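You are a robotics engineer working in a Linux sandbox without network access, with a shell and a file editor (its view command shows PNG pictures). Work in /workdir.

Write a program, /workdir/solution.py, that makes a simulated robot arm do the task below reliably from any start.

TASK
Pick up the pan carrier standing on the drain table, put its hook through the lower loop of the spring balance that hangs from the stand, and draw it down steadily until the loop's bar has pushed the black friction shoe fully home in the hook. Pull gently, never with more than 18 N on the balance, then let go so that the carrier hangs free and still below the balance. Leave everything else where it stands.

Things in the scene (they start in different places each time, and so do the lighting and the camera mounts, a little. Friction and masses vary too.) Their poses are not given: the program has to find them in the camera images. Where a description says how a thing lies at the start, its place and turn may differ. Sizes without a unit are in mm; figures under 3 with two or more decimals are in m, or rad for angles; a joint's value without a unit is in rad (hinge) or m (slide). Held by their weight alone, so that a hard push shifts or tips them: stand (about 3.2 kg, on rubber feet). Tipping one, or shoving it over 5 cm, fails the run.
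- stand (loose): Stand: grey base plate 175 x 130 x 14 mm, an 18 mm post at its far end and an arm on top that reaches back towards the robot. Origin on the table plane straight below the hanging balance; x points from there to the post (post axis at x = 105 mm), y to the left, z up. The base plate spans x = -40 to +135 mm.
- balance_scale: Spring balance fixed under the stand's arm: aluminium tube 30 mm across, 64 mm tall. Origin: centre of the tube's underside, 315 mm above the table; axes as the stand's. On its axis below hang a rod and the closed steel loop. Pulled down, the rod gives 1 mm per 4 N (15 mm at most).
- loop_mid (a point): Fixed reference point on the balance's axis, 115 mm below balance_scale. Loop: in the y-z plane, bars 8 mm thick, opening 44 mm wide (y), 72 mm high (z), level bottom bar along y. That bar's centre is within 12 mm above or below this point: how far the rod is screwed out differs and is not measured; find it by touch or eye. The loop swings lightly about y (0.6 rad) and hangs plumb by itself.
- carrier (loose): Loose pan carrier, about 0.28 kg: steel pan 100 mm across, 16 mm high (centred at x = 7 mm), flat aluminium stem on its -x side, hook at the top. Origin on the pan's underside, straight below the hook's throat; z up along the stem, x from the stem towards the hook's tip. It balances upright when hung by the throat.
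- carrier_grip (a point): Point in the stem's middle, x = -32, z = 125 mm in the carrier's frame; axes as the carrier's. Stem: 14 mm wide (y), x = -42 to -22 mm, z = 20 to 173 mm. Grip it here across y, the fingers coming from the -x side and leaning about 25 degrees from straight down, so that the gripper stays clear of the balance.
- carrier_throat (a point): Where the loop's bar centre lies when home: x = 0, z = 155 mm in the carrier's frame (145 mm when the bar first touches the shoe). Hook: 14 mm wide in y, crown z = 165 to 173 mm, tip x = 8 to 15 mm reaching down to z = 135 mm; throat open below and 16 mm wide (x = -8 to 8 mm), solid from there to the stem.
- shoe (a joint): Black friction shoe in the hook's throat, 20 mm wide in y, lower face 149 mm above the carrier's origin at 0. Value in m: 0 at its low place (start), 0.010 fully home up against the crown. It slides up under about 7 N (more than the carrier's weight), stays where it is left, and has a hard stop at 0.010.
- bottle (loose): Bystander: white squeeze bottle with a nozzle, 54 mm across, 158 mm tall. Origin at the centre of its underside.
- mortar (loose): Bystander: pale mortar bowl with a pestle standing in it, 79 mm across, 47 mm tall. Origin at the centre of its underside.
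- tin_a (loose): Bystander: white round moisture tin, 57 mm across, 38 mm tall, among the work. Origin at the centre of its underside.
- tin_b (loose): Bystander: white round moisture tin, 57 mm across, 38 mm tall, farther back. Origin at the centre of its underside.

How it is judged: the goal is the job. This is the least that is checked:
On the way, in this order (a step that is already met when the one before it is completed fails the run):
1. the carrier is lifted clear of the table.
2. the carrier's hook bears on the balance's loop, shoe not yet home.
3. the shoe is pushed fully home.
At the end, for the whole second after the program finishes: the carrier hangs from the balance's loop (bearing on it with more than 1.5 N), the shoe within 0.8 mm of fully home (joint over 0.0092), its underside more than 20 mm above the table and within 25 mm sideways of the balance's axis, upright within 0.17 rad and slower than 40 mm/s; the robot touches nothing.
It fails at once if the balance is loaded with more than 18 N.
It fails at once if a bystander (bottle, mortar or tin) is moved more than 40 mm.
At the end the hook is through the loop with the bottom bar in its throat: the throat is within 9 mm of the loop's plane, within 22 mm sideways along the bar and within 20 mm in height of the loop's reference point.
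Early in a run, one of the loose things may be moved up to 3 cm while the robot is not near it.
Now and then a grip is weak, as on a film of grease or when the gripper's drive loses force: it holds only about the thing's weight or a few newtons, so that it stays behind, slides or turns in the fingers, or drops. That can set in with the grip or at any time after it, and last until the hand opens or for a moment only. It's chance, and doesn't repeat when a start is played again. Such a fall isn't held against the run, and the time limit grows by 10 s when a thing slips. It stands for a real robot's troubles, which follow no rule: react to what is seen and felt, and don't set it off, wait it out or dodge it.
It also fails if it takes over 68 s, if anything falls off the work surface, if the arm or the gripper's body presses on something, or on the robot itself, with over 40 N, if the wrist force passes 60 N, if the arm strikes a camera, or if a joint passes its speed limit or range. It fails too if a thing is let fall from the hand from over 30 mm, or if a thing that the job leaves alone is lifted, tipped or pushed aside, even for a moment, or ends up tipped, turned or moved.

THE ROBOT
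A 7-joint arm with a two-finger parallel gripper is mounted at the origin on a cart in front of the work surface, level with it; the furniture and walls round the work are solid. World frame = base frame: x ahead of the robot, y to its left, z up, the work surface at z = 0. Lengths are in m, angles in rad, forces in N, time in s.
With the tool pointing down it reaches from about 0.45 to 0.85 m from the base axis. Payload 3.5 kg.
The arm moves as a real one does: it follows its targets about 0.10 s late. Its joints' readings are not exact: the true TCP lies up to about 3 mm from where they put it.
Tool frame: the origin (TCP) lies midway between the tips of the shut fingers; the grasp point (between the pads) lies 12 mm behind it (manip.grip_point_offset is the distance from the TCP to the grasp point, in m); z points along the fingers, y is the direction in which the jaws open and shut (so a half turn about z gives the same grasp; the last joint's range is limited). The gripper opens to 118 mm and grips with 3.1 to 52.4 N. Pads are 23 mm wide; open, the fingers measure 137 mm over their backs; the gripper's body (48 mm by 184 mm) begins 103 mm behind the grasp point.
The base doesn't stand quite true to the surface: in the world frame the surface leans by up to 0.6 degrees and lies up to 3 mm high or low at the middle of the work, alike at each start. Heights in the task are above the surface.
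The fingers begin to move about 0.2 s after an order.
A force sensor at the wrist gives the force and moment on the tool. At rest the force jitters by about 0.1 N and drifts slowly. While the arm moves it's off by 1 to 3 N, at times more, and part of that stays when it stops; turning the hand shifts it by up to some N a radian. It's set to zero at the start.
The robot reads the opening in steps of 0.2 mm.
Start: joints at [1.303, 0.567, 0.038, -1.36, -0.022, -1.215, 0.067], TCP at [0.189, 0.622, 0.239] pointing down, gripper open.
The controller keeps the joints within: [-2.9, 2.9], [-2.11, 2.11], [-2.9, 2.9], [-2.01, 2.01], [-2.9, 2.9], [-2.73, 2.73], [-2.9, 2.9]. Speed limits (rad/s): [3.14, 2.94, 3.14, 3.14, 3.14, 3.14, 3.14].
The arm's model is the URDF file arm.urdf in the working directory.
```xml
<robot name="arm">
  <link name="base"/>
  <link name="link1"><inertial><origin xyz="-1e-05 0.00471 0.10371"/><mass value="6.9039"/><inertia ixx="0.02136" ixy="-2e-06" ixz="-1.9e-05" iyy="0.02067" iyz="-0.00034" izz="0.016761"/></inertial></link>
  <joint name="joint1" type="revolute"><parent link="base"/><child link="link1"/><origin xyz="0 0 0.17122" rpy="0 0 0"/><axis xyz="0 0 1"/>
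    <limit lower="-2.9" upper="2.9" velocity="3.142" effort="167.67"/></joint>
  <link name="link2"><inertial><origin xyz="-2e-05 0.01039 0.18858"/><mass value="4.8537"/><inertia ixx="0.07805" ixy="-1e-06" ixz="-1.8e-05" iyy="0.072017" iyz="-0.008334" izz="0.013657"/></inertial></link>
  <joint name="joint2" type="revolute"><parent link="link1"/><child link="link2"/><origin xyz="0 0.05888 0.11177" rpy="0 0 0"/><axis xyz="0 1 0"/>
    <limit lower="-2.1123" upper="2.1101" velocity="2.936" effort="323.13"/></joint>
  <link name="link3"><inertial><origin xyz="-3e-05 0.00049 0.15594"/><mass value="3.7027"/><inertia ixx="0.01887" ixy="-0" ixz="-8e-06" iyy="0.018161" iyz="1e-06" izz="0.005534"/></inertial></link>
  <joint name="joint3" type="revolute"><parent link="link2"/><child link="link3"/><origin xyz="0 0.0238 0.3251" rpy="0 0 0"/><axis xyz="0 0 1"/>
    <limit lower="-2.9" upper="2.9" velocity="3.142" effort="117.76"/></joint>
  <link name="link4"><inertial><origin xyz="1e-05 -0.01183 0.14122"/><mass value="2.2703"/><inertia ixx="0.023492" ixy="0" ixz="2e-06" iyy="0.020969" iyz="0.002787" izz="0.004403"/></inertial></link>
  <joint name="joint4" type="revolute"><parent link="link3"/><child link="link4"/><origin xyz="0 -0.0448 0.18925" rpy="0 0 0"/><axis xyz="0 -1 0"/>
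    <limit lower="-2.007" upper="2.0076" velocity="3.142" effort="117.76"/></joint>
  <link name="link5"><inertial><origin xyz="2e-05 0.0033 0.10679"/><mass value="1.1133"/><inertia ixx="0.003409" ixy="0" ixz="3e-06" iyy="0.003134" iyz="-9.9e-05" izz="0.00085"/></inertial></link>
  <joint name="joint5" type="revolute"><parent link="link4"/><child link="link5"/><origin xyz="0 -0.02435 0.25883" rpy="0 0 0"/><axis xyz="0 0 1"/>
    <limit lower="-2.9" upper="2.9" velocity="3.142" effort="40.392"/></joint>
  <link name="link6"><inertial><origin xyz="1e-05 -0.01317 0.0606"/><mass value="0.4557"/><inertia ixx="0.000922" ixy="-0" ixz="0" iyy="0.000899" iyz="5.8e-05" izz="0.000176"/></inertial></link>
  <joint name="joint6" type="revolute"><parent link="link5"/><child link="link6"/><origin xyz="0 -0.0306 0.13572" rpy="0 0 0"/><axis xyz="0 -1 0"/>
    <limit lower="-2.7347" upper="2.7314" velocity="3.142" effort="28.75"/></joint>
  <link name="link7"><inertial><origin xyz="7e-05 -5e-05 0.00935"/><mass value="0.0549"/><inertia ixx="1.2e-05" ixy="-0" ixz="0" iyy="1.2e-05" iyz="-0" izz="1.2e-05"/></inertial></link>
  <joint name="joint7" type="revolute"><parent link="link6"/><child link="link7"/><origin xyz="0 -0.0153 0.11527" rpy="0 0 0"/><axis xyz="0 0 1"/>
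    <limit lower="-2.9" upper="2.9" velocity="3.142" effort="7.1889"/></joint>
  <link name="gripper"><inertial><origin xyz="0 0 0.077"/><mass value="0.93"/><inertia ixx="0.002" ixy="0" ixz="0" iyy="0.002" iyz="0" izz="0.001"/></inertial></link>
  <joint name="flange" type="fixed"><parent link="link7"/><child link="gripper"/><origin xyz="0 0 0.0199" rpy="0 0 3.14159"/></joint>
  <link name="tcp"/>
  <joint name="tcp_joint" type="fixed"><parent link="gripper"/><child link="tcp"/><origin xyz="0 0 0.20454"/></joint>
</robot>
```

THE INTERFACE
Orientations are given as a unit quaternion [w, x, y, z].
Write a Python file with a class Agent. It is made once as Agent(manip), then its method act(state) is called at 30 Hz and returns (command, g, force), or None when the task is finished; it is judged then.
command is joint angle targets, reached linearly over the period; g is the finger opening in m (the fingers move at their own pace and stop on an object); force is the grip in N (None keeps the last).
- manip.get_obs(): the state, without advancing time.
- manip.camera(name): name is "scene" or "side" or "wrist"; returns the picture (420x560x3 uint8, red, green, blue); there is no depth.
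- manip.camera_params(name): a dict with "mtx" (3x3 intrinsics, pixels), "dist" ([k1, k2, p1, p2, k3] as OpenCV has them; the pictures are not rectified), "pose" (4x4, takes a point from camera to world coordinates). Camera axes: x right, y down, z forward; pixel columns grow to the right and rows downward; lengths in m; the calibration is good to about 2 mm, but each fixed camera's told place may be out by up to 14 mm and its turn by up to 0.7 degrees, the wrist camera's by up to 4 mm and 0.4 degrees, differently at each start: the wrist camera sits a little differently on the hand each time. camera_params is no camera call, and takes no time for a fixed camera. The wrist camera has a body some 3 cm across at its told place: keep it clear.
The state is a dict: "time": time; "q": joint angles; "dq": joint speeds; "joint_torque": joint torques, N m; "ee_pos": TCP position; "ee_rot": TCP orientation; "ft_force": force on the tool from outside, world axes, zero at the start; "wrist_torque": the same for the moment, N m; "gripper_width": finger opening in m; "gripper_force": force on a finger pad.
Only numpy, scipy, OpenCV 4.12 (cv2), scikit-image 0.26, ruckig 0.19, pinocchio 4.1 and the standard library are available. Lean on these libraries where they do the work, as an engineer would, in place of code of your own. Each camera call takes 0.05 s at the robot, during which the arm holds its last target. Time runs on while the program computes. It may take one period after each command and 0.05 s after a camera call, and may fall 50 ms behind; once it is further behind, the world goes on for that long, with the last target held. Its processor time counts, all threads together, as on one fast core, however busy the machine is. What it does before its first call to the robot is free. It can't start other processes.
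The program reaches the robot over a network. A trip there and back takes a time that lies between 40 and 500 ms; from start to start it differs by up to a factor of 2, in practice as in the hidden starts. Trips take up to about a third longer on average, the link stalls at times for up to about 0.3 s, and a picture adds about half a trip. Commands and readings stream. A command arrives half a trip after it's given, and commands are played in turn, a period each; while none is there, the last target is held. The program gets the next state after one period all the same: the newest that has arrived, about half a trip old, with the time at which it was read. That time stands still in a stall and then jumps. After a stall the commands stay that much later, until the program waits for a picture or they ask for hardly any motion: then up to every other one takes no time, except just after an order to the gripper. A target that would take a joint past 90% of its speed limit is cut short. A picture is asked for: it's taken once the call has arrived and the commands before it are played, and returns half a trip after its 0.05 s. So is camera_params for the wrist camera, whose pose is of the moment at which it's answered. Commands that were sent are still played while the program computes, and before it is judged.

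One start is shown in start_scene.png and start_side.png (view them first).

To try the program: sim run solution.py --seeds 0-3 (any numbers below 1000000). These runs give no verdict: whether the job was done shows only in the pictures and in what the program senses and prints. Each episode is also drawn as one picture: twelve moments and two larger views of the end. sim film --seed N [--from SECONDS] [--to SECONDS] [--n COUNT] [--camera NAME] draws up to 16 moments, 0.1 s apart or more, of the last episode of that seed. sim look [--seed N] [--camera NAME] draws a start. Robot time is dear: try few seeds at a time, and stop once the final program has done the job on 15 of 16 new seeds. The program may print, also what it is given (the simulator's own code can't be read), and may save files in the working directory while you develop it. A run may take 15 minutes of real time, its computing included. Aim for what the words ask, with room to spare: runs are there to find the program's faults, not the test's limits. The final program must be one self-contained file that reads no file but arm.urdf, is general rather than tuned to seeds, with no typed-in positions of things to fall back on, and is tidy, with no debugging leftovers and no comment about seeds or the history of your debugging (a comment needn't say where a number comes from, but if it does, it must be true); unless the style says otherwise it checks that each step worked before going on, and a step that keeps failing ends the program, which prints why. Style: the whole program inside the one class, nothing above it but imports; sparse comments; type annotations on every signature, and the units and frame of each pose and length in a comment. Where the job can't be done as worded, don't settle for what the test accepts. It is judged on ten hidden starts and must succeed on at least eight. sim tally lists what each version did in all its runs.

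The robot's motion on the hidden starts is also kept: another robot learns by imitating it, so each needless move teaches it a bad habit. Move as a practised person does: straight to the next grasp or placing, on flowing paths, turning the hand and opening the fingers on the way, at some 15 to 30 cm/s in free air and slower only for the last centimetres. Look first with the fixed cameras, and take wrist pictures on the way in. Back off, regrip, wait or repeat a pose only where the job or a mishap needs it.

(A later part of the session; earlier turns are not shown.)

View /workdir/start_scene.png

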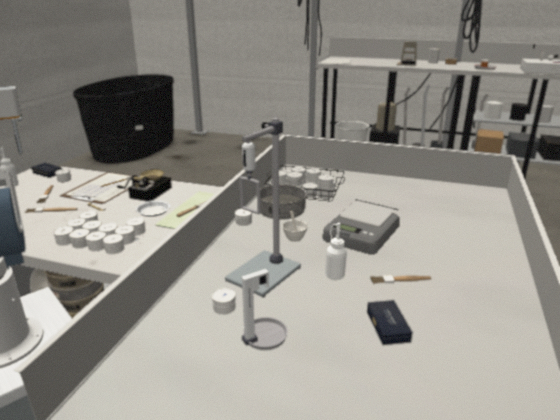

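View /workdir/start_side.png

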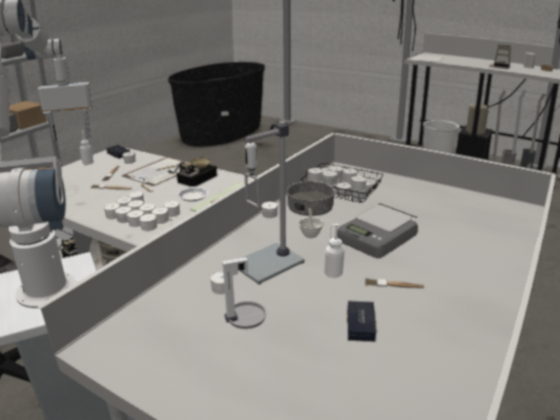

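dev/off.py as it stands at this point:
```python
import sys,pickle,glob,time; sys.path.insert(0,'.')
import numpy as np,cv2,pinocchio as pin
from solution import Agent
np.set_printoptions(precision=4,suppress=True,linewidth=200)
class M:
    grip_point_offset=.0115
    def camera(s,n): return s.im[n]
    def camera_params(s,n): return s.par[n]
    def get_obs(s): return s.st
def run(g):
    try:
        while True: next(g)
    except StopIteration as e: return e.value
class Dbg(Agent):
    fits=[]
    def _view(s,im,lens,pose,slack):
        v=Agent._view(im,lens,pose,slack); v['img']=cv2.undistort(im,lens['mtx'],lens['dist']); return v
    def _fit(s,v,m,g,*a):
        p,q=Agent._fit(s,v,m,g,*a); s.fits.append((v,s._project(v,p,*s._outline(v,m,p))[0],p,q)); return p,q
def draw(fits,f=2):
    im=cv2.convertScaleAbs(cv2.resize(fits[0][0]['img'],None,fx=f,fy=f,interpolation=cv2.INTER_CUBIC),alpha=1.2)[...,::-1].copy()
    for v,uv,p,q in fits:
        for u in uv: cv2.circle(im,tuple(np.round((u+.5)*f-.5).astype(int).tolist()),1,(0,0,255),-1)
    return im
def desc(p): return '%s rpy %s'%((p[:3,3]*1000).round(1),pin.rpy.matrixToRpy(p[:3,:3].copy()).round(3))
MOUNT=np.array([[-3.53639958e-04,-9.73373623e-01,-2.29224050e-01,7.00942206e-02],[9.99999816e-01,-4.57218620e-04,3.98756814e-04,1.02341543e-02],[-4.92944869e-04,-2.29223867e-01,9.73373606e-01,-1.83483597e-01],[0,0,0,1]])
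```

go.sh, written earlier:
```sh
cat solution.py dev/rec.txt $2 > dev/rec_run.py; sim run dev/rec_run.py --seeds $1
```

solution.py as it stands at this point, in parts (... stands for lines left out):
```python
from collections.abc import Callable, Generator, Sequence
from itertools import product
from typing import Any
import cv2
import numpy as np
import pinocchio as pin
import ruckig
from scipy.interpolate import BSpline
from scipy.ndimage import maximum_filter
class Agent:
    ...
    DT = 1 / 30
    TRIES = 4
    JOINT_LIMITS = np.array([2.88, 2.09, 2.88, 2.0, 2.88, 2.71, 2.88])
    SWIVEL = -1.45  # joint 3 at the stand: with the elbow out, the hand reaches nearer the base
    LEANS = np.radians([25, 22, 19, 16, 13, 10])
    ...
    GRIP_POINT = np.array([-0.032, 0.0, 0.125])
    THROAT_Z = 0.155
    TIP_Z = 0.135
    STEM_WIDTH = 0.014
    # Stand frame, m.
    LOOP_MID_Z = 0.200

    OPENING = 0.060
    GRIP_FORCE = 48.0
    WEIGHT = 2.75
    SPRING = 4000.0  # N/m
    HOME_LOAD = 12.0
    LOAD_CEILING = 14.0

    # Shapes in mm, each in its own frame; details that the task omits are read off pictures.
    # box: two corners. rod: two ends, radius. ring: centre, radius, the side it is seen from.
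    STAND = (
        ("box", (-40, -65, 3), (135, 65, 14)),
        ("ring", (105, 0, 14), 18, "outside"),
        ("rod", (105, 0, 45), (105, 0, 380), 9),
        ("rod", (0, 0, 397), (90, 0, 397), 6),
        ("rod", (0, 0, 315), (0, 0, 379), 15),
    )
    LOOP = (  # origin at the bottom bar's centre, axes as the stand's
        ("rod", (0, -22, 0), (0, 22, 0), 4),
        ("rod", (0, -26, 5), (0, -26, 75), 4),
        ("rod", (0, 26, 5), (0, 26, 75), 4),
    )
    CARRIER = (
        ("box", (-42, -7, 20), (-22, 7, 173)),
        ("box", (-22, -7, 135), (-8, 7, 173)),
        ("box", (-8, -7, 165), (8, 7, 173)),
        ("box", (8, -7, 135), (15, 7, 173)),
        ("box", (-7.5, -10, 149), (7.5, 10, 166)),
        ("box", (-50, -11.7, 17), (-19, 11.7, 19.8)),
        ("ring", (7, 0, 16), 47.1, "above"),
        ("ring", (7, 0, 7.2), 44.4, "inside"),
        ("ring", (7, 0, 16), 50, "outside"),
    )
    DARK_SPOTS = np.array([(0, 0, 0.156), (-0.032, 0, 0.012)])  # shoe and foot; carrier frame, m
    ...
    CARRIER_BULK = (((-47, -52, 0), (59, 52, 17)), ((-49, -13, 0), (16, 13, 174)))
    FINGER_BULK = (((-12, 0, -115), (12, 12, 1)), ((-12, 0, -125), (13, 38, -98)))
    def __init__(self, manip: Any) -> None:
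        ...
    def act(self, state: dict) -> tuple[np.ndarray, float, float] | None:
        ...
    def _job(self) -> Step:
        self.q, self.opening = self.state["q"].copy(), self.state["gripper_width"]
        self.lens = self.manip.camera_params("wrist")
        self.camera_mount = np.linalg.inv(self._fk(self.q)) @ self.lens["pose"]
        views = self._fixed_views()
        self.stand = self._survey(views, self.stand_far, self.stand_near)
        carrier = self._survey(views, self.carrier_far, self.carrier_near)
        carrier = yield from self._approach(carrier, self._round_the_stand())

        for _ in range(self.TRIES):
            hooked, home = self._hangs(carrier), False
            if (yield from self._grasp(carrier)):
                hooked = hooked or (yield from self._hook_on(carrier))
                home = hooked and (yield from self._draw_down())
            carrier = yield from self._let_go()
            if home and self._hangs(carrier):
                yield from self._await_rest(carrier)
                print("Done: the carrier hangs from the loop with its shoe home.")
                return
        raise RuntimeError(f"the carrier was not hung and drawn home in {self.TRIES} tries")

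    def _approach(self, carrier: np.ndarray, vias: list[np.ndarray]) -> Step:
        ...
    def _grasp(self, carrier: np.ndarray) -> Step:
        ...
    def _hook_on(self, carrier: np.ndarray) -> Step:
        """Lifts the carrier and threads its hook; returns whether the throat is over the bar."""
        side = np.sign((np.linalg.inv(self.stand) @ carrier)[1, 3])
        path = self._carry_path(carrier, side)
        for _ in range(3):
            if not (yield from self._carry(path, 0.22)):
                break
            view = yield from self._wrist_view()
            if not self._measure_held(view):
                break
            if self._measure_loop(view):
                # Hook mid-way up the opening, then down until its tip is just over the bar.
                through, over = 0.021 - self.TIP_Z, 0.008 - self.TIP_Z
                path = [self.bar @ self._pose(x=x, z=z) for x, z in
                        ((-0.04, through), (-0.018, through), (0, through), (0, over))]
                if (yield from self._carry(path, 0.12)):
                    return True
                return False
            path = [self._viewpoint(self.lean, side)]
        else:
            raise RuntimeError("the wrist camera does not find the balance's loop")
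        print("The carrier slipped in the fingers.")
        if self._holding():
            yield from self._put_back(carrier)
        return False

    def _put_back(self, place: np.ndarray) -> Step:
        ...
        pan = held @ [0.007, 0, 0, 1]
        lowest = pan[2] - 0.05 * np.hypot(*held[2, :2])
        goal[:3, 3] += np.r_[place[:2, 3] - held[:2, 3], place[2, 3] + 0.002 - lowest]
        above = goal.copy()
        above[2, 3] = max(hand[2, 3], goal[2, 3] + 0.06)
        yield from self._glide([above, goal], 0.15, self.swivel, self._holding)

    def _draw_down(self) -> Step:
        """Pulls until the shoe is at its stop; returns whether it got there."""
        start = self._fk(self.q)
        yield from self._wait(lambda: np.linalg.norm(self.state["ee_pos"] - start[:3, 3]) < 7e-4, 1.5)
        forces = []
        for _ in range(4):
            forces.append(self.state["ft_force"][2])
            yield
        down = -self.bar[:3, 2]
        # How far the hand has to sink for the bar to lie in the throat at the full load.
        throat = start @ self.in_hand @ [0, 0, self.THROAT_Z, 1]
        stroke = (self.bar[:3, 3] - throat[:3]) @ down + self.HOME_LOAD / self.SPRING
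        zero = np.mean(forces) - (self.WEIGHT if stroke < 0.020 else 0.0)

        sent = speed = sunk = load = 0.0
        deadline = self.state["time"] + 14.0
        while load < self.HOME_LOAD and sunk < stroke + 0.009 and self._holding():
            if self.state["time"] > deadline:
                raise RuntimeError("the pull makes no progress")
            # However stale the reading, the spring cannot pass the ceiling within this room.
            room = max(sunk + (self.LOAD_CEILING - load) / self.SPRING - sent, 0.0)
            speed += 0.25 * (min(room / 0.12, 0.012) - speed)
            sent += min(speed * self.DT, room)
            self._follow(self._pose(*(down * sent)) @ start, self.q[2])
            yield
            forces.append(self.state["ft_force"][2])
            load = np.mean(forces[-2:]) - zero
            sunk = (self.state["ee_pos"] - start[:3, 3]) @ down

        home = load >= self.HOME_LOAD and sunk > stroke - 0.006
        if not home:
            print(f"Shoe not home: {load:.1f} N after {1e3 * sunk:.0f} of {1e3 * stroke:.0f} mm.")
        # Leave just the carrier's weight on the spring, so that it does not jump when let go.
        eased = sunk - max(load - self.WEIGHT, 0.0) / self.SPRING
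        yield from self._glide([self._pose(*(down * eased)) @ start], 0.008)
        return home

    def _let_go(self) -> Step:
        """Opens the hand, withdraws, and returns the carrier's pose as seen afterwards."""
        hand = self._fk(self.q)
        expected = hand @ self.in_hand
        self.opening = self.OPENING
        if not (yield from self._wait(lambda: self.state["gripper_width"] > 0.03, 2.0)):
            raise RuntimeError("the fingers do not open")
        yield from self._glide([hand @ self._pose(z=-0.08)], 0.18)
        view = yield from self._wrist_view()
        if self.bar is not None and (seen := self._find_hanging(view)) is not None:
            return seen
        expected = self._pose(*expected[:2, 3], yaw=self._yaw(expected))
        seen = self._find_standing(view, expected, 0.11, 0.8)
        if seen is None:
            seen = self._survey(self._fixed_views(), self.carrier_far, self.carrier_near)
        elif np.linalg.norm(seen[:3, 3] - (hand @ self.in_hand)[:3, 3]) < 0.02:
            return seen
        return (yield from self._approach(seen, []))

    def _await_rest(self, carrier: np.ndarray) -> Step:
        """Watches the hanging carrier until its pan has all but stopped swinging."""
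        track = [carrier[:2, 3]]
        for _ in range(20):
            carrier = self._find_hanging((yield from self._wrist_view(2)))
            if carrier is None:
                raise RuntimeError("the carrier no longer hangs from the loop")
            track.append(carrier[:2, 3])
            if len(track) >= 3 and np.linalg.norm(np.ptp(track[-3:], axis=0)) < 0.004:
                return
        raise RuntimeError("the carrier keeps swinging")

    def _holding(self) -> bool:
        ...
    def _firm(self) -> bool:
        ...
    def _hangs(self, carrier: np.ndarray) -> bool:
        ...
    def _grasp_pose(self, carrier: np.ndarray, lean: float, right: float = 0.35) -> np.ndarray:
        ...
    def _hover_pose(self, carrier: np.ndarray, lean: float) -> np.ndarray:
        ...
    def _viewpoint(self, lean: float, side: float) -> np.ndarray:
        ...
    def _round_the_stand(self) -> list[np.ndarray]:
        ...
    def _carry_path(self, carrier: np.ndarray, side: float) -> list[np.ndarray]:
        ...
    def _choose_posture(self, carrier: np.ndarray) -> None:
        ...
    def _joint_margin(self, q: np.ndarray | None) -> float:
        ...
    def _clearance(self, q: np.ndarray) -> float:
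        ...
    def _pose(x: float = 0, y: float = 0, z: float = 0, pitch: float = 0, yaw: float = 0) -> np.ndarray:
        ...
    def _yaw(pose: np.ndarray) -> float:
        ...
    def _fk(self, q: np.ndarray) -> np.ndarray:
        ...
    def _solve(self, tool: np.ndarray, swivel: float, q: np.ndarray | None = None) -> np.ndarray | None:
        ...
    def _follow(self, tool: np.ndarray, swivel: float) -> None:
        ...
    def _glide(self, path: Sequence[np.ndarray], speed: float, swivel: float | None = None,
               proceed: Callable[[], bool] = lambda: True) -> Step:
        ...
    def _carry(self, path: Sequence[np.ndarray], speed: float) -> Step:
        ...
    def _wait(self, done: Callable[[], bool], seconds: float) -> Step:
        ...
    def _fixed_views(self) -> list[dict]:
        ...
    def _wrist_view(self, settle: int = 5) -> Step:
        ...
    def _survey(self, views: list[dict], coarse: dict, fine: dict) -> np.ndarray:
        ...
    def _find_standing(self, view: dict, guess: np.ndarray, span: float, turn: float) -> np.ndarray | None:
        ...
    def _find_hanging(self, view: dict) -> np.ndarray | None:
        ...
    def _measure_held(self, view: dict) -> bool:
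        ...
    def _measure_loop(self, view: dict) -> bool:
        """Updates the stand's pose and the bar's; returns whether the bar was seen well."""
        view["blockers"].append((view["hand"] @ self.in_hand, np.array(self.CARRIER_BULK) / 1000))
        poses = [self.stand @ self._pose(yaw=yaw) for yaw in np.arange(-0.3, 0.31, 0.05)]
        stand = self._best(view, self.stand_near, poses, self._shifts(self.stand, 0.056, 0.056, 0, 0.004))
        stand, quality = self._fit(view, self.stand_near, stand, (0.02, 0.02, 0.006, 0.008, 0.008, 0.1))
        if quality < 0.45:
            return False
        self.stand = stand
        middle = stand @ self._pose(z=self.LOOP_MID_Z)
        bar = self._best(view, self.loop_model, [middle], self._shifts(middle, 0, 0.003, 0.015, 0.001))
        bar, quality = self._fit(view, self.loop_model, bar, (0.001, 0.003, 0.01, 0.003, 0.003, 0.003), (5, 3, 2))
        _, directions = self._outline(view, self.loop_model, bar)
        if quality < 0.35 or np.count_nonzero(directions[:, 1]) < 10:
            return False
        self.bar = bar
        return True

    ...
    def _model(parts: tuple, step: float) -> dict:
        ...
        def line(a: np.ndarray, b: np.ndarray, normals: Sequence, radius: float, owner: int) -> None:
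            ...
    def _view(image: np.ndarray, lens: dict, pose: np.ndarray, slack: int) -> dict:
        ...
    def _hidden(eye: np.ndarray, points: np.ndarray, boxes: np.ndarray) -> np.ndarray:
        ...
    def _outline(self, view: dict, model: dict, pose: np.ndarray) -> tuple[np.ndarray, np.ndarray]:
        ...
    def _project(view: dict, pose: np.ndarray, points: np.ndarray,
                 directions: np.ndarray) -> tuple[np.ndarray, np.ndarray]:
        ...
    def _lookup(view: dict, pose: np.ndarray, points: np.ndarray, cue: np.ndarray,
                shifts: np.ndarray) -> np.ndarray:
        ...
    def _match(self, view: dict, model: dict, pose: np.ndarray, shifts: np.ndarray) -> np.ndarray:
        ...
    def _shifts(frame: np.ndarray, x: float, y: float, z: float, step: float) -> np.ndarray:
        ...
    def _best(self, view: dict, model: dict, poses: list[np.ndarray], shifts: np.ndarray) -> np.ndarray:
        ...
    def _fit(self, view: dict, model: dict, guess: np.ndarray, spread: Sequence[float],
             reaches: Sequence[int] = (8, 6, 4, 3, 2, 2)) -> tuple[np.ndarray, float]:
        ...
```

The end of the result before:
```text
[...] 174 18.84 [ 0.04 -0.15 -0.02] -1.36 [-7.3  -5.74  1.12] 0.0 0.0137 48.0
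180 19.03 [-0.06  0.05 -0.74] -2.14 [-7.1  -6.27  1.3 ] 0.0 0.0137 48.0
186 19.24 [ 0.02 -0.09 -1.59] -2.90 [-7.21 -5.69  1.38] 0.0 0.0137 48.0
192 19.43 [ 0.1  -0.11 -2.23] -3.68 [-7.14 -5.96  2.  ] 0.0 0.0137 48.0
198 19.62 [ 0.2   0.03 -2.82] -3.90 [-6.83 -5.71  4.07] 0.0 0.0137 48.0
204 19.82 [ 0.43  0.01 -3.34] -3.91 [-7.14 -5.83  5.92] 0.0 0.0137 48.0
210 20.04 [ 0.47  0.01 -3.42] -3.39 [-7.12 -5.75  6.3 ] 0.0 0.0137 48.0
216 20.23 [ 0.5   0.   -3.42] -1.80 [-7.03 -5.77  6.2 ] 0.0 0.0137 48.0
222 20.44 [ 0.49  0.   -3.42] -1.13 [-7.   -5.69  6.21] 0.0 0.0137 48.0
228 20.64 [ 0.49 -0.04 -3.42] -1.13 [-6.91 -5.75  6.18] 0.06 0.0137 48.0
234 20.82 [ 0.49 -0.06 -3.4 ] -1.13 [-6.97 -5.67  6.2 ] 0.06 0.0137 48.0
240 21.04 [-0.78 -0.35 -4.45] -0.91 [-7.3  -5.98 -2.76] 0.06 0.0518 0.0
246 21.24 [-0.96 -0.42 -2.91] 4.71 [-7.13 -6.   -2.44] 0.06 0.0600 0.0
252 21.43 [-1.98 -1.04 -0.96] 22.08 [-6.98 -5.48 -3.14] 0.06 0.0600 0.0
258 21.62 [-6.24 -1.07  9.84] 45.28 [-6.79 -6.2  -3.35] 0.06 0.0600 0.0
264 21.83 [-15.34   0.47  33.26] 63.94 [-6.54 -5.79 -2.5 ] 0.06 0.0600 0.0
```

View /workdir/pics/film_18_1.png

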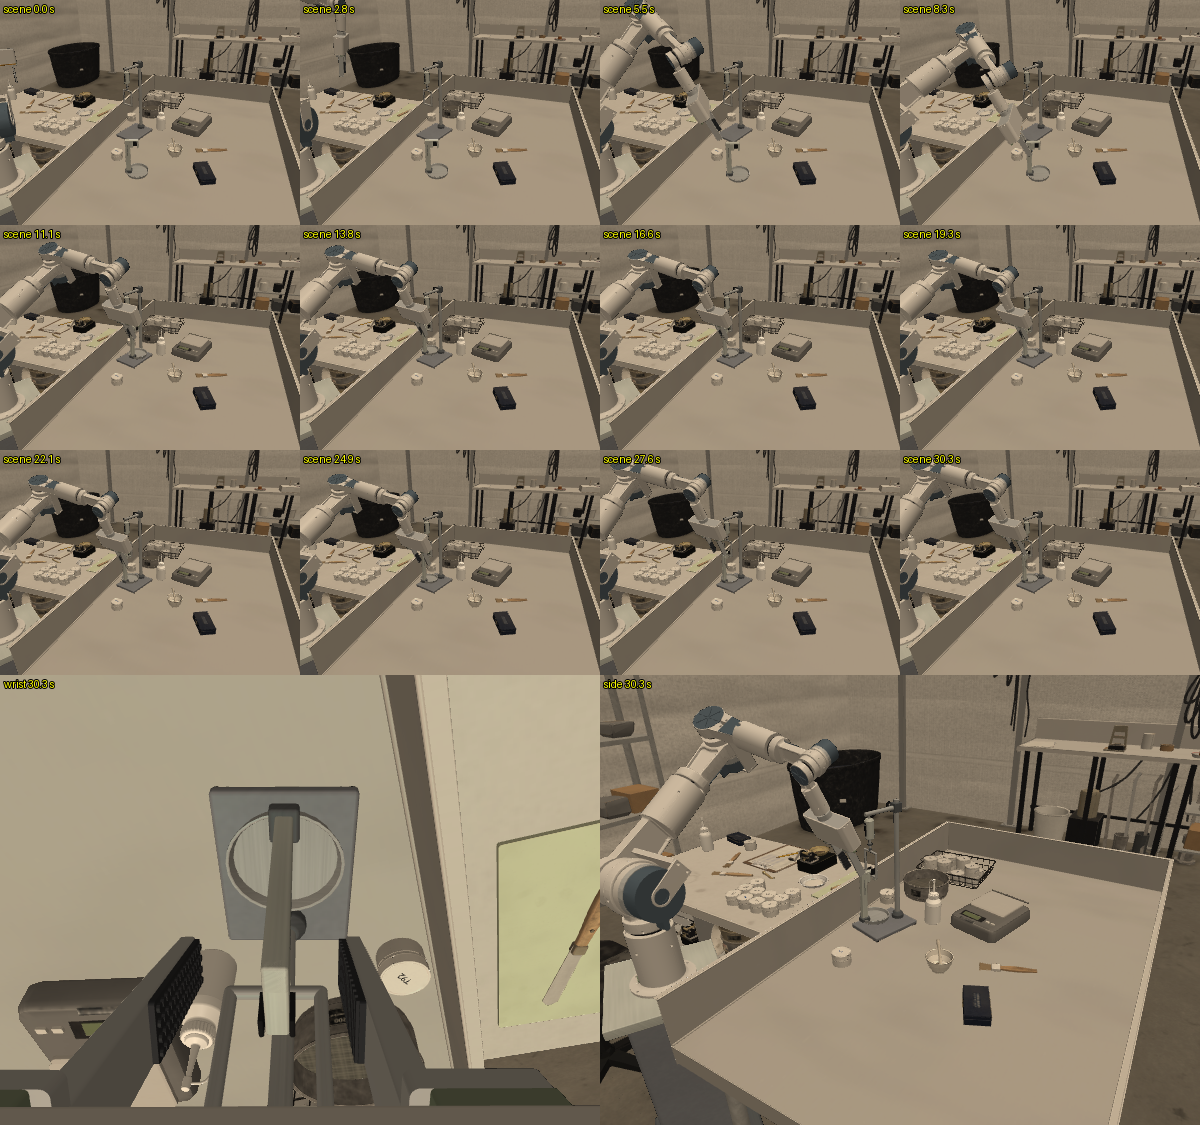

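```bash
cd /workdir; cat > dev/replay.py <<'E'
import sys; sys.path.insert(0,'dev')
from off import *
m=M(); A=Dbg(m); A.camera_mount=MOUNT; ims=[]
for f in sys.argv[1:]:
    D=pickle.load(open(f,'rb')); A.lens=D['wrist']
    def wv(p): m.im={'wrist':p['im']}; m.st=p['st']; return run(A._wrist_view())
    ev=[e for e in D['ev'] if e[1]=='loop']
    if not ev: continue
    k=ev[-1][0]; E={e[1]:e for e in D['ev'] if e[0]==k}
    v=wv(D['pics'][k-1]); A.in_hand=np.linalg.inv(v['hand'])@E['carrier'][2]; A.stand=E['stand'][2]@A._pose(.005,-.007); A.fits=[]
    ok=A._measure_held(v),A._measure_loop(v); bar=A.fits[-1][2]
    touch=''
    if 'pulls' in D:
        i0,i1,b,H=D['pulls'][0]; L=D['log'][i0:i1]; z=np.array([(np.linalg.inv(bar)@A._fk(l[0]['q'])@A.in_hand@[0,0,.155,1])[2] for l in L])*1000; F=np.array([l[0]['ft_force'][2] for l in L]); F-=np.median(F[10:40])
        j=np.argmax(F>3); touch='touch err %.1f plateau %.1f max %.1f travel %.1f'%(z[j]+.75-10,np.median(F[(z<z[j]-2)&(z>z[j]-9)]),F.max(),z[j]-z.min())
    last=D['ev'][-1][2]
    print(f[-10:],ok,[round(x[3],2) for x in A.fits],(np.linalg.inv(A.stand)@bar)[:3,3].round(4)*1000,touch,'end',((np.linalg.inv(bar)@last@[0,0,.155,1])[:3]*1000).round(1))
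    ims.append(draw(A.fits,2)[150:840,480:1120])
while len(ims)%3: ims.append(ims[0]*0)
cv2.imwrite('pics/a.png',np.vstack([np.hstack(ims[i:i+3]) for i in range(0,min(len(ims),9),3)]))
E
python dev/replay.py data/r_*
```

View /workdir/pics/a.png

```text
734530.pkl (np.True_, True) [0.66, 0.89, 0.54] [ -0.2   0.5 196.2] touch err 5.3 plateau 7.0 max 11.9 travel 12.4 end [ 0.1 -0.   3.9]
734558.pkl (np.True_, True) [0.85, 0.76, 0.74] [  0.1   1.5 201.7] touch err -0.1 plateau 7.1 max 12.2 travel 12.6 end [-0.4 -1.2 -0.2]
```

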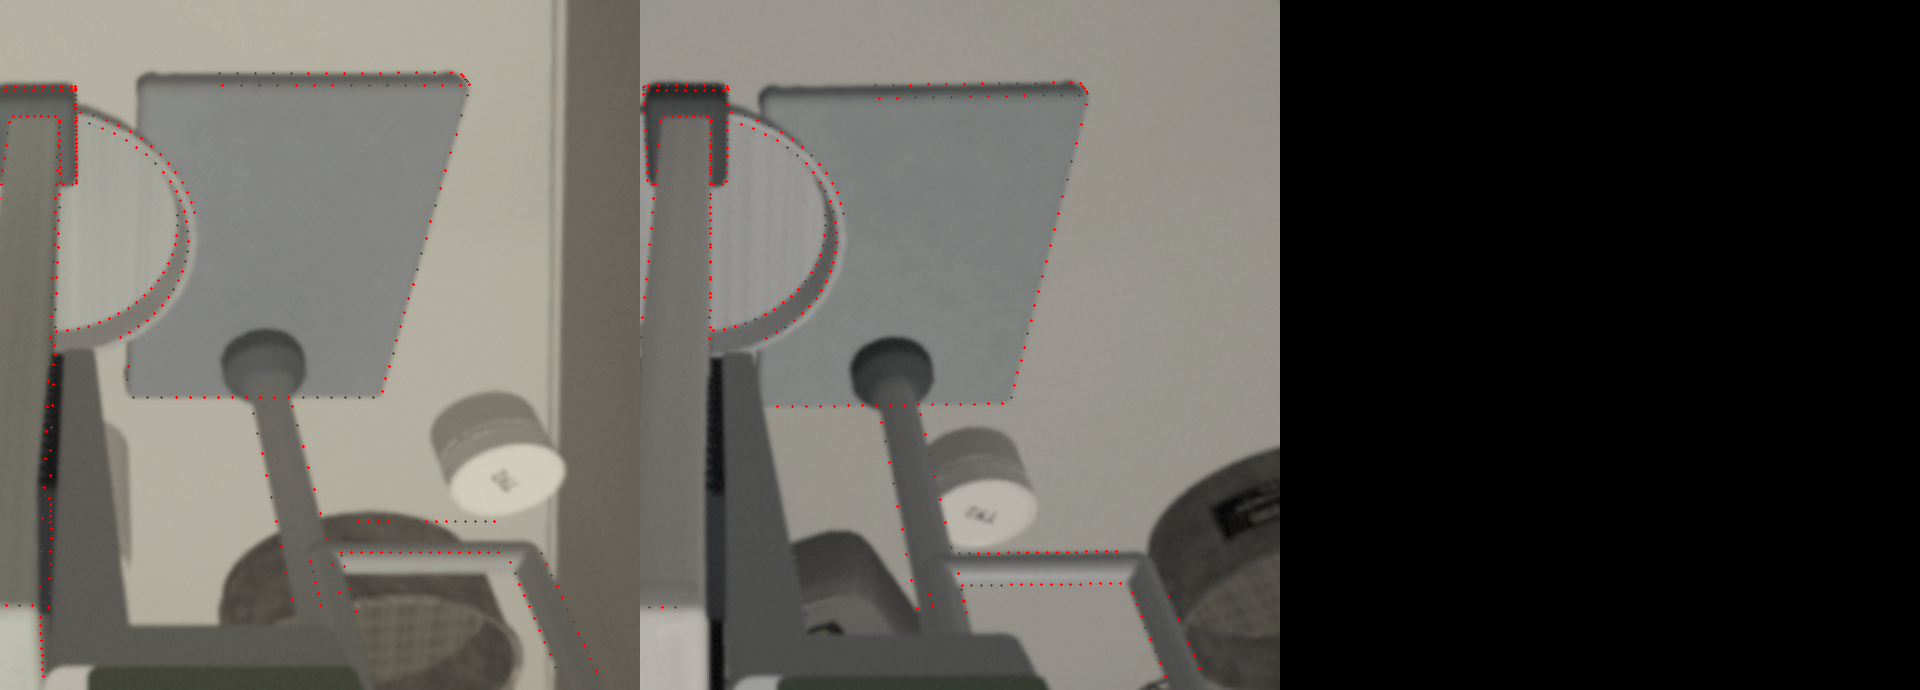

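```bash
cd /workdir; python - <<'E'
s=open('solution.py').read()
s=s.replace('("ring", (105, 0, 14), 18, "outside")','("ring", (105, 0, 14.2), 18, "outside")')
a=s.index("        middle = stand @"); b=s.index("        _, directions = self._outline(view, self.loop_model")
s=s[:a]+'''        # The round bar's shading makes false edges, so every height is tried in turn.
        bar, quality = max((self._fit(view, self.loop_model, stand @ self._pose(z=self.LOOP_MID_Z + z),
                                      (0.0005, 0.002, 0.003, 0.002, 0.002, 0.002), (5, 3, 2))
                            for z in np.linspace(-0.012, 0.012, 7)), key=lambda fit: fit[1])
'''+s[b:]
a=s.index("    def _draw_down"); b=s.index("    def _let_go")
s=s[:a]+'''    def _draw_down(self, hanging: bool) -> Step:
        """Pulls until the shoe is at its stop and eases off; returns whether the shoe got there.

        `hanging` says that the loop already bears the carrier's weight.
        """
        start, down = self._fk(self.q), -self.bar[:3, 2]
        yield from self._wait(lambda: np.linalg.norm(self.state["ee_pos"] - start[:3, 3]) < 0.0018, 1.5)
        forces = []
        for _ in range(3):
            forces.append(self.state["ft_force"][2])
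            yield
        zero = np.mean(forces) - self.WEIGHT * hanging
        # Distances are in m down from the start; at `stroke` the bar should lie in the throat.
        throat = start @ self.in_hand @ [0, 0, self.THROAT_Z, 1]
        stroke = (self.bar[:3, 3] - throat[:3]) @ down + self.HOME_LOAD / self.SPRING

        sent = sunk = touched = speed = load = idle = 0.0
        while load < self.HOME_LOAD and sunk < stroke + 0.010 and idle < 1.5 and self._holding():
            # However stale the reading, the spring cannot pass the ceiling within this room.
            room = max(sunk + (self.LOAD_CEILING - load) / self.SPRING - sent, 0.0)
            speed += 0.25 * (min(room / 0.12, 0.015) - speed)
            sent += min(speed * self.DT, room)
            idle = idle + self.DT if speed < 0.0005 else 0.0
            self._follow(self._pose(*(down * sent)) @ start, self.q[2])
            yield
            forces.append(self.state["ft_force"][2])
            load = np.mean(forces[-2:]) - zero
            sunk = (self.state["ee_pos"] - start[:3, 3]) @ down
            if load < self.WEIGHT:
                touched = sunk

        slid = hanging or sunk - touched > 0.008
        home = load > self.HOME_LOAD - 1.0 and slid and sunk > stroke - 0.012
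        if not home:
            print(f"Shoe not home: {load:.1f} N after {1e3 * sunk:.0f} of {1e3 * stroke:.0f} mm.")

        # Let the spring back up, so that the carrier does not jump when the fingers open.
        for depth in np.arange(sent, sent - 0.007, -0.007 * self.DT):
            if self.state["ft_force"][2] - zero < self.HOME_LOAD - 2.5:
                break
            self._follow(self._pose(*(down * depth)) @ start, self.q[2])
            yield
        return home

'''+s[b:]
s=s.replace('''            hooked, home = self._hangs(carrier), False
            if (yield from self._grasp(carrier)):
                hooked = hooked or (yield from self._hook_on(carrier))
                home = hooked and (yield from self._draw_down())
''','''            hanging = self._hangs(carrier)
            home = ((yield from self._grasp(carrier))
                    and (hanging or (yield from self._hook_on(carrier)))
                    and (yield from self._draw_down(hanging)))
''').replace("HOME_LOAD = 12.0","HOME_LOAD = 11.5").replace("LOAD_CEILING = 14.0","LOAD_CEILING = 15.0").replace("self._wrist_view(2)","self._wrist_view(0)").replace("axis=0)) < 0.004","axis=0)) < 0.005")
s=s.replace('''                if (yield from self._carry(path, 0.12)):
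                    return True
                return False
''','''                return (yield from self._carry(path, 0.12))
''')
open('solution.py','w').write(s)
s=open('dev/rec.txt').read().replace("_draw_down(s)","_draw_down(s, h)").replace("if 'hand' in v:","if 'hand' in v and nm != 'loop':")
open('dev/rec.txt','w').write(s)
s=open('dev/replay.py').read().replace("bar=A.fits[-1][2]","A.fits=A.fits[:2]+[max(A.fits[2:],key=lambda x:x[3])]; bar=A.fits[-1][2]")
open('dev/replay.py','w').write(s)
E
python dev/replay.py data/r_*; mkdir -p data/old; mv data/r_* data/old; bash dev/go.sh 2-7;  python dev/replay.py data/r_*
```

View /workdir/pics/a.png

```text
734530.pkl (np.True_, True) [0.66, 0.9, 0.64] [ -0.    0.6 202.4] touch err -1.1 plateau 7.0 max 11.9 travel 12.4 end [-0.  -0.1 -2.5]
734558.pkl (np.True_, True) [0.85, 0.78, 0.77] [  0.    1.5 201.6] touch err -0.1 plateau 7.1 max 12.2 travel 12.6 end [-0.3 -1.1 -0.3]
seed 2: ran (23.72 s, 0.8 s of it while the program computed)
  peaks (forces smoothed over 0.04 s; joint_speed as a share of its limit): {'wrist_N': 9.73, 'joint_speed': 0.46}
  printed:
    posture 25.0 -1.4 stand [ 0.623 -0.163] carrier [ 0.509 -0.338] -0.63
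    6.0 carrier [ 507.  -351.2    1.4] [ 0.005 -0.002 -0.669] q=0.84 
    posture 25.0 -1.4 stand [ 0.623 -0.163] carrier [ 0.507 -0.351] -0.67
    10.2 carrier [ 568.9 -255.    88.7] [ 0.001  0.003 -0.176] q=0.83 
    10.2 stand [ 636.5 -149.6   -1.2] [ 0.002 -0.001 -0.164] q=0.77 
    21.6 carrier [ 633.4 -148.9   48.7] [ 0.007  0.016 -0.17 ] q=0.87 throat-bar [-0.4 -1.1 -2.8]
    21.9 carrier [ 634.  -149.1   48.6] [ 0.007  0.013 -0.17 ] q=0.87 throat-bar [-0.2 -1.1 -2.9]
    22.3 carrier [ 634.6 -149.3   48.7] [ 0.006  0.009 -0.17 ] q=0.86 throat-bar [-0.2 -1.1 -2.8]
    Done: the carrier hangs from the loop with its shoe home.
    data/r_1799217877335.pkl
seed 3: ran (23.78 s, 0.81 s of it while the program computed)
  peaks (forces smoothed over 0.04 s; joint_speed as a share of its limit): {'wrist_N': 9.89, 'joint_speed': 0.28}
  printed:
    posture 16.0 -1.2 stand [ 0.5   -0.179] carrier [ 0.459 -0.501] -0.62
    6.3 carrier [ 4.374e+02 -5.017e+02 -2.000e-01] [-0.006 -0.005 -0.703] q=0.78 
    posture 16.0 -1.2 stand [ 0.5   -0.179] carrier [ 0.437 -0.502] -0.7
    10.9 carrier [ 464.7 -281.4   92.5] [-0.002  0.002  0.059] q=0.88 
    10.9 stand [ 499.5 -181.8   -2.2] [-0.002 -0.001  0.067] q=0.93 
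    21.8 carrier [ 495.5 -180.9   38.1] [-0.     0.022  0.057] q=0.88 throat-bar [-0.3 -0.7 -1.9]
    22.0 carrier [ 497.5 -180.9   38.2] [-0.001  0.013  0.057] q=0.88 throat-bar [ 0.3 -0.7 -1.8]
    22.3 carrier [ 498.3 -181.8   38. ] [-0.007  0.009  0.059] q=0.88 throat-bar [ 0.6 -0.7 -2. ]
    Done: the carrier hangs from the loop with its shoe home.
    data/r_1799217877289.pkl
seed 4: ran (23.32 s, 0.79 s of it while the program computed)
  peaks (forces smoothed over 0.04 s; joint_speed as a share of its limit): {'wrist_N': 9.95, 'joint_speed': 0.39}
  printed:
    posture 25.0 -1.4 stand [ 0.629 -0.192] carrier [ 0.562 -0.338] -0.47
    6.0 carrier [ 559.5 -321.9   -2.7] [-0.001 -0.004 -0.436] q=0.84 
    posture 25.0 -1.4 stand [ 0.629 -0.192] carrier [ 0.559 -0.322] -0.44
    9.9 carrier [ 554.7 -271.1   89.3] [-0.004  0.003 -0.38 ] q=0.77 
    9.9 stand [ 640.4 -192.9   -4.3] [-0.002  0.    -0.365] q=0.73 
    21.2 carrier [ 639.  -192.5   31.4] [-0.001  0.008 -0.373] q=0.83 throat-bar [-0.1 -2.  -4.4]
    21.5 carrier [ 637.5 -191.9   31.5] [-0.001  0.014 -0.372] q=0.83 throat-bar [-0.8 -2.  -4.4]
    21.9 carrier [ 639.1 -192.5   31.9] [-0.001  0.005 -0.372] q=0.83 throat-bar [-0.5 -1.9 -3.9]
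    Done: the carrier hangs from the loop with its shoe home.
    data/r_1799217877239.pkl
seed 5: ran (23.56 s, 0.78 s of it while the program computed)
  peaks (forces smoothed over 0.04 s; joint_speed as a share of its limit): {'wrist_N': 9.36, 'joint_speed': 0.52}
  printed:
    posture 19.0 -1.4 stand [ 0.673 -0.141] carrier [ 0.395 -0.37 ] -1.04
    6.1 carrier [ 418.1 -382.    -2.5] [ 0.002 -0.002 -1.098] q=0.78 
    posture 25.0 -1.4 stand [ 0.673 -0.141] carrier [ 0.418 -0.382] -1.1
    10.9 carrier [ 625.3 -236.7   88.4] [-0.002 -0.032 -0.099] q=0.66 
    10.9 stand [ 678.1 -145.2   -5.1] [ 0.001  0.002 -0.09 ] q=0.76 
    21.5 carrier [ 672.8 -145.2   53.7] [-0.01   0.032 -0.068] q=0.67 throat-bar [-0.8  0.4  0.4]
    21.8 carrier [ 672.7 -145.2   53.7] [-0.011  0.031 -0.067] q=0.67 throat-bar [-1.   0.4  0.4]
    22.1 carrier [ 674.2 -145.5   50.4] [ 0.002  0.039 -0.103] q=0.83 throat-bar [ 1.7 -1.9 -3. ]
    Done: the carrier hangs from the loop with its shoe home.
    data/r_1799217877373.pkl
seed 6: ran (22.83 s, 0.68 s of it while the program computed)
  peaks (forces smoothed over 0.04 s; joint_speed as a share of its limit): {'wrist_N': 10.69, 'joint_speed': 0.38}
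  printed:
    posture 10.0 -1.0 stand [ 0.508 -0.108] carrier [ 0.564 -0.316] -0.73
    5.8 carrier [ 538.6 -341.1    0. ] [-0.    -0.006 -0.887] q=0.76 
    posture 13.0 -1.0 stand [ 0.508 -0.108] carrier [ 0.539 -0.341] -0.89
    10.1 carrier [ 462.6 -206.4   92.6] [-0.004  0.    -0.042] q=0.87 
    10.1 stand [ 499.2 -127.1   -0.7] [-0.    -0.001 -0.03 ] q=0.92 
    20.8 carrier [ 496.2 -127.    40.4] [-0.004  0.015 -0.038] q=0.89 throat-bar [-0.5 -1.1 -2. ]
    21.1 carrier [ 497.2 -126.6   40.2] [-0.002  0.011 -0.038] q=0.89 throat-bar [-0.1 -1.1 -2.1]
    21.4 carrier [ 499.2 -127.2   40.3] [-0.004  0.002 -0.04 ] q=0.88 throat-bar [ 0.5 -1.2 -2. ]
    Done: the carrier hangs from the loop with its shoe home.
    data/r_1799217897745.pkl
seed 7: ran (23.91 s, 0.8 s of it while the program computed)
  peaks (forces smoothed over 0.04 s; joint_speed as a share of its limit): {'wrist_N': 10.45, 'joint_speed': 0.29}
  printed:
    posture 10.0 -1.2 stand [ 0.464 -0.166] carrier [ 0.45  -0.413] -0.44
    6.0 carrier [ 455.2 -423.4    0. ] [-0.002 -0.006 -0.442] q=0.83 
    posture 10.0 -1.2 stand [ 0.464 -0.166] carrier [ 0.455 -0.423] -0.44
    10.5 carrier [ 387.5 -243.8   91.2] [-0.     0.002 -0.384] q=0.79 
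    10.5 stand [ 495.5 -165.    -0.7] [ 0.001 -0.001 -0.39 ] q=0.89 
    11.9 carrier [ 420.4 -242.4   88.9] [ 0.    -0.001 -0.39 ] q=0.80 
    11.9 stand [ 495.9 -165.    -1.4] [-0.    -0.002 -0.391] q=0.91 
    21.9 carrier [ 494.2 -165.4   35.5] [-0.001  0.008 -0.398] q=0.84 throat-bar [ 0.5 -2.3 -2.8]
    22.2 carrier [ 494.2 -165.1   35.6] [-0.     0.009 -0.398] q=0.84 throat-bar [ 0.4 -2.3 -2.7]
    22.5 carrier [ 496.1 -166.    35.7] [-0.    -0.001 -0.399] q=0.84 throat-bar [ 1.  -2.3 -2.6]
    Done: the carrier hangs from the loop with its shoe home.
    data/r_1799217898711.pkl
seed 2 drawn, picture: /workdir/pics/film_24_2.png
seed 3 drawn, picture: /workdir/pics/film_24_3.png
seed 4 drawn, picture: /workdir/pics/film_24_4.png
seed 5 drawn, picture: /workdir/pics/film_24_5.png
seed 6 drawn, picture: /workdir/pics/film_24_6.png
seed 7 drawn, picture: /workdir/pics/film_24_7.png
6 run
877239.pkl (np.True_, True) [0.77, 0.72, 0.65] [ -0.    1.2 195.5] touch err -4.1 plateau 7.3 max 13.4 travel 12.9 end [-0.7 -2.  -3.8]
877289.pkl (np.True_, True) [0.88, 0.93, 0.81] [ -0.    0.9 197.7] touch err -0.5 plateau 7.5 max 13.4 travel 13.0 end [ 0.6 -0.7 -2. ]
877335.pkl (np.True_, True) [0.84, 0.77, 0.75] [ -0.    0.6 208.1] touch err -2.0 plateau 7.3 max 12.8 travel 12.7 end [-0.1 -1.1 -2.8]
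877373.pkl (np.True_, True) [0.54, 0.78, 0.56] [ -0.    1.3 213.6] touch err -8.2 plateau 7.5 max 13.0 travel 12.8 end [ 1.5 -2.1 -2.8]
897745.pkl (np.True_, True) [0.87, 0.9, 0.76] [  0.    1.4 198.3] touch err -2.0 plateau 7.2 max 13.8 travel 12.1 end [ 0.6 -1.2 -2.1]
898711.pkl (np.True_, True) [0.8, 0.91, 0.91] [  0.    1.3 195. ] touch err -1.1 plateau 7.3 max 13.3 travel 12.8 end [ 1.1 -2.3 -2.6]
```

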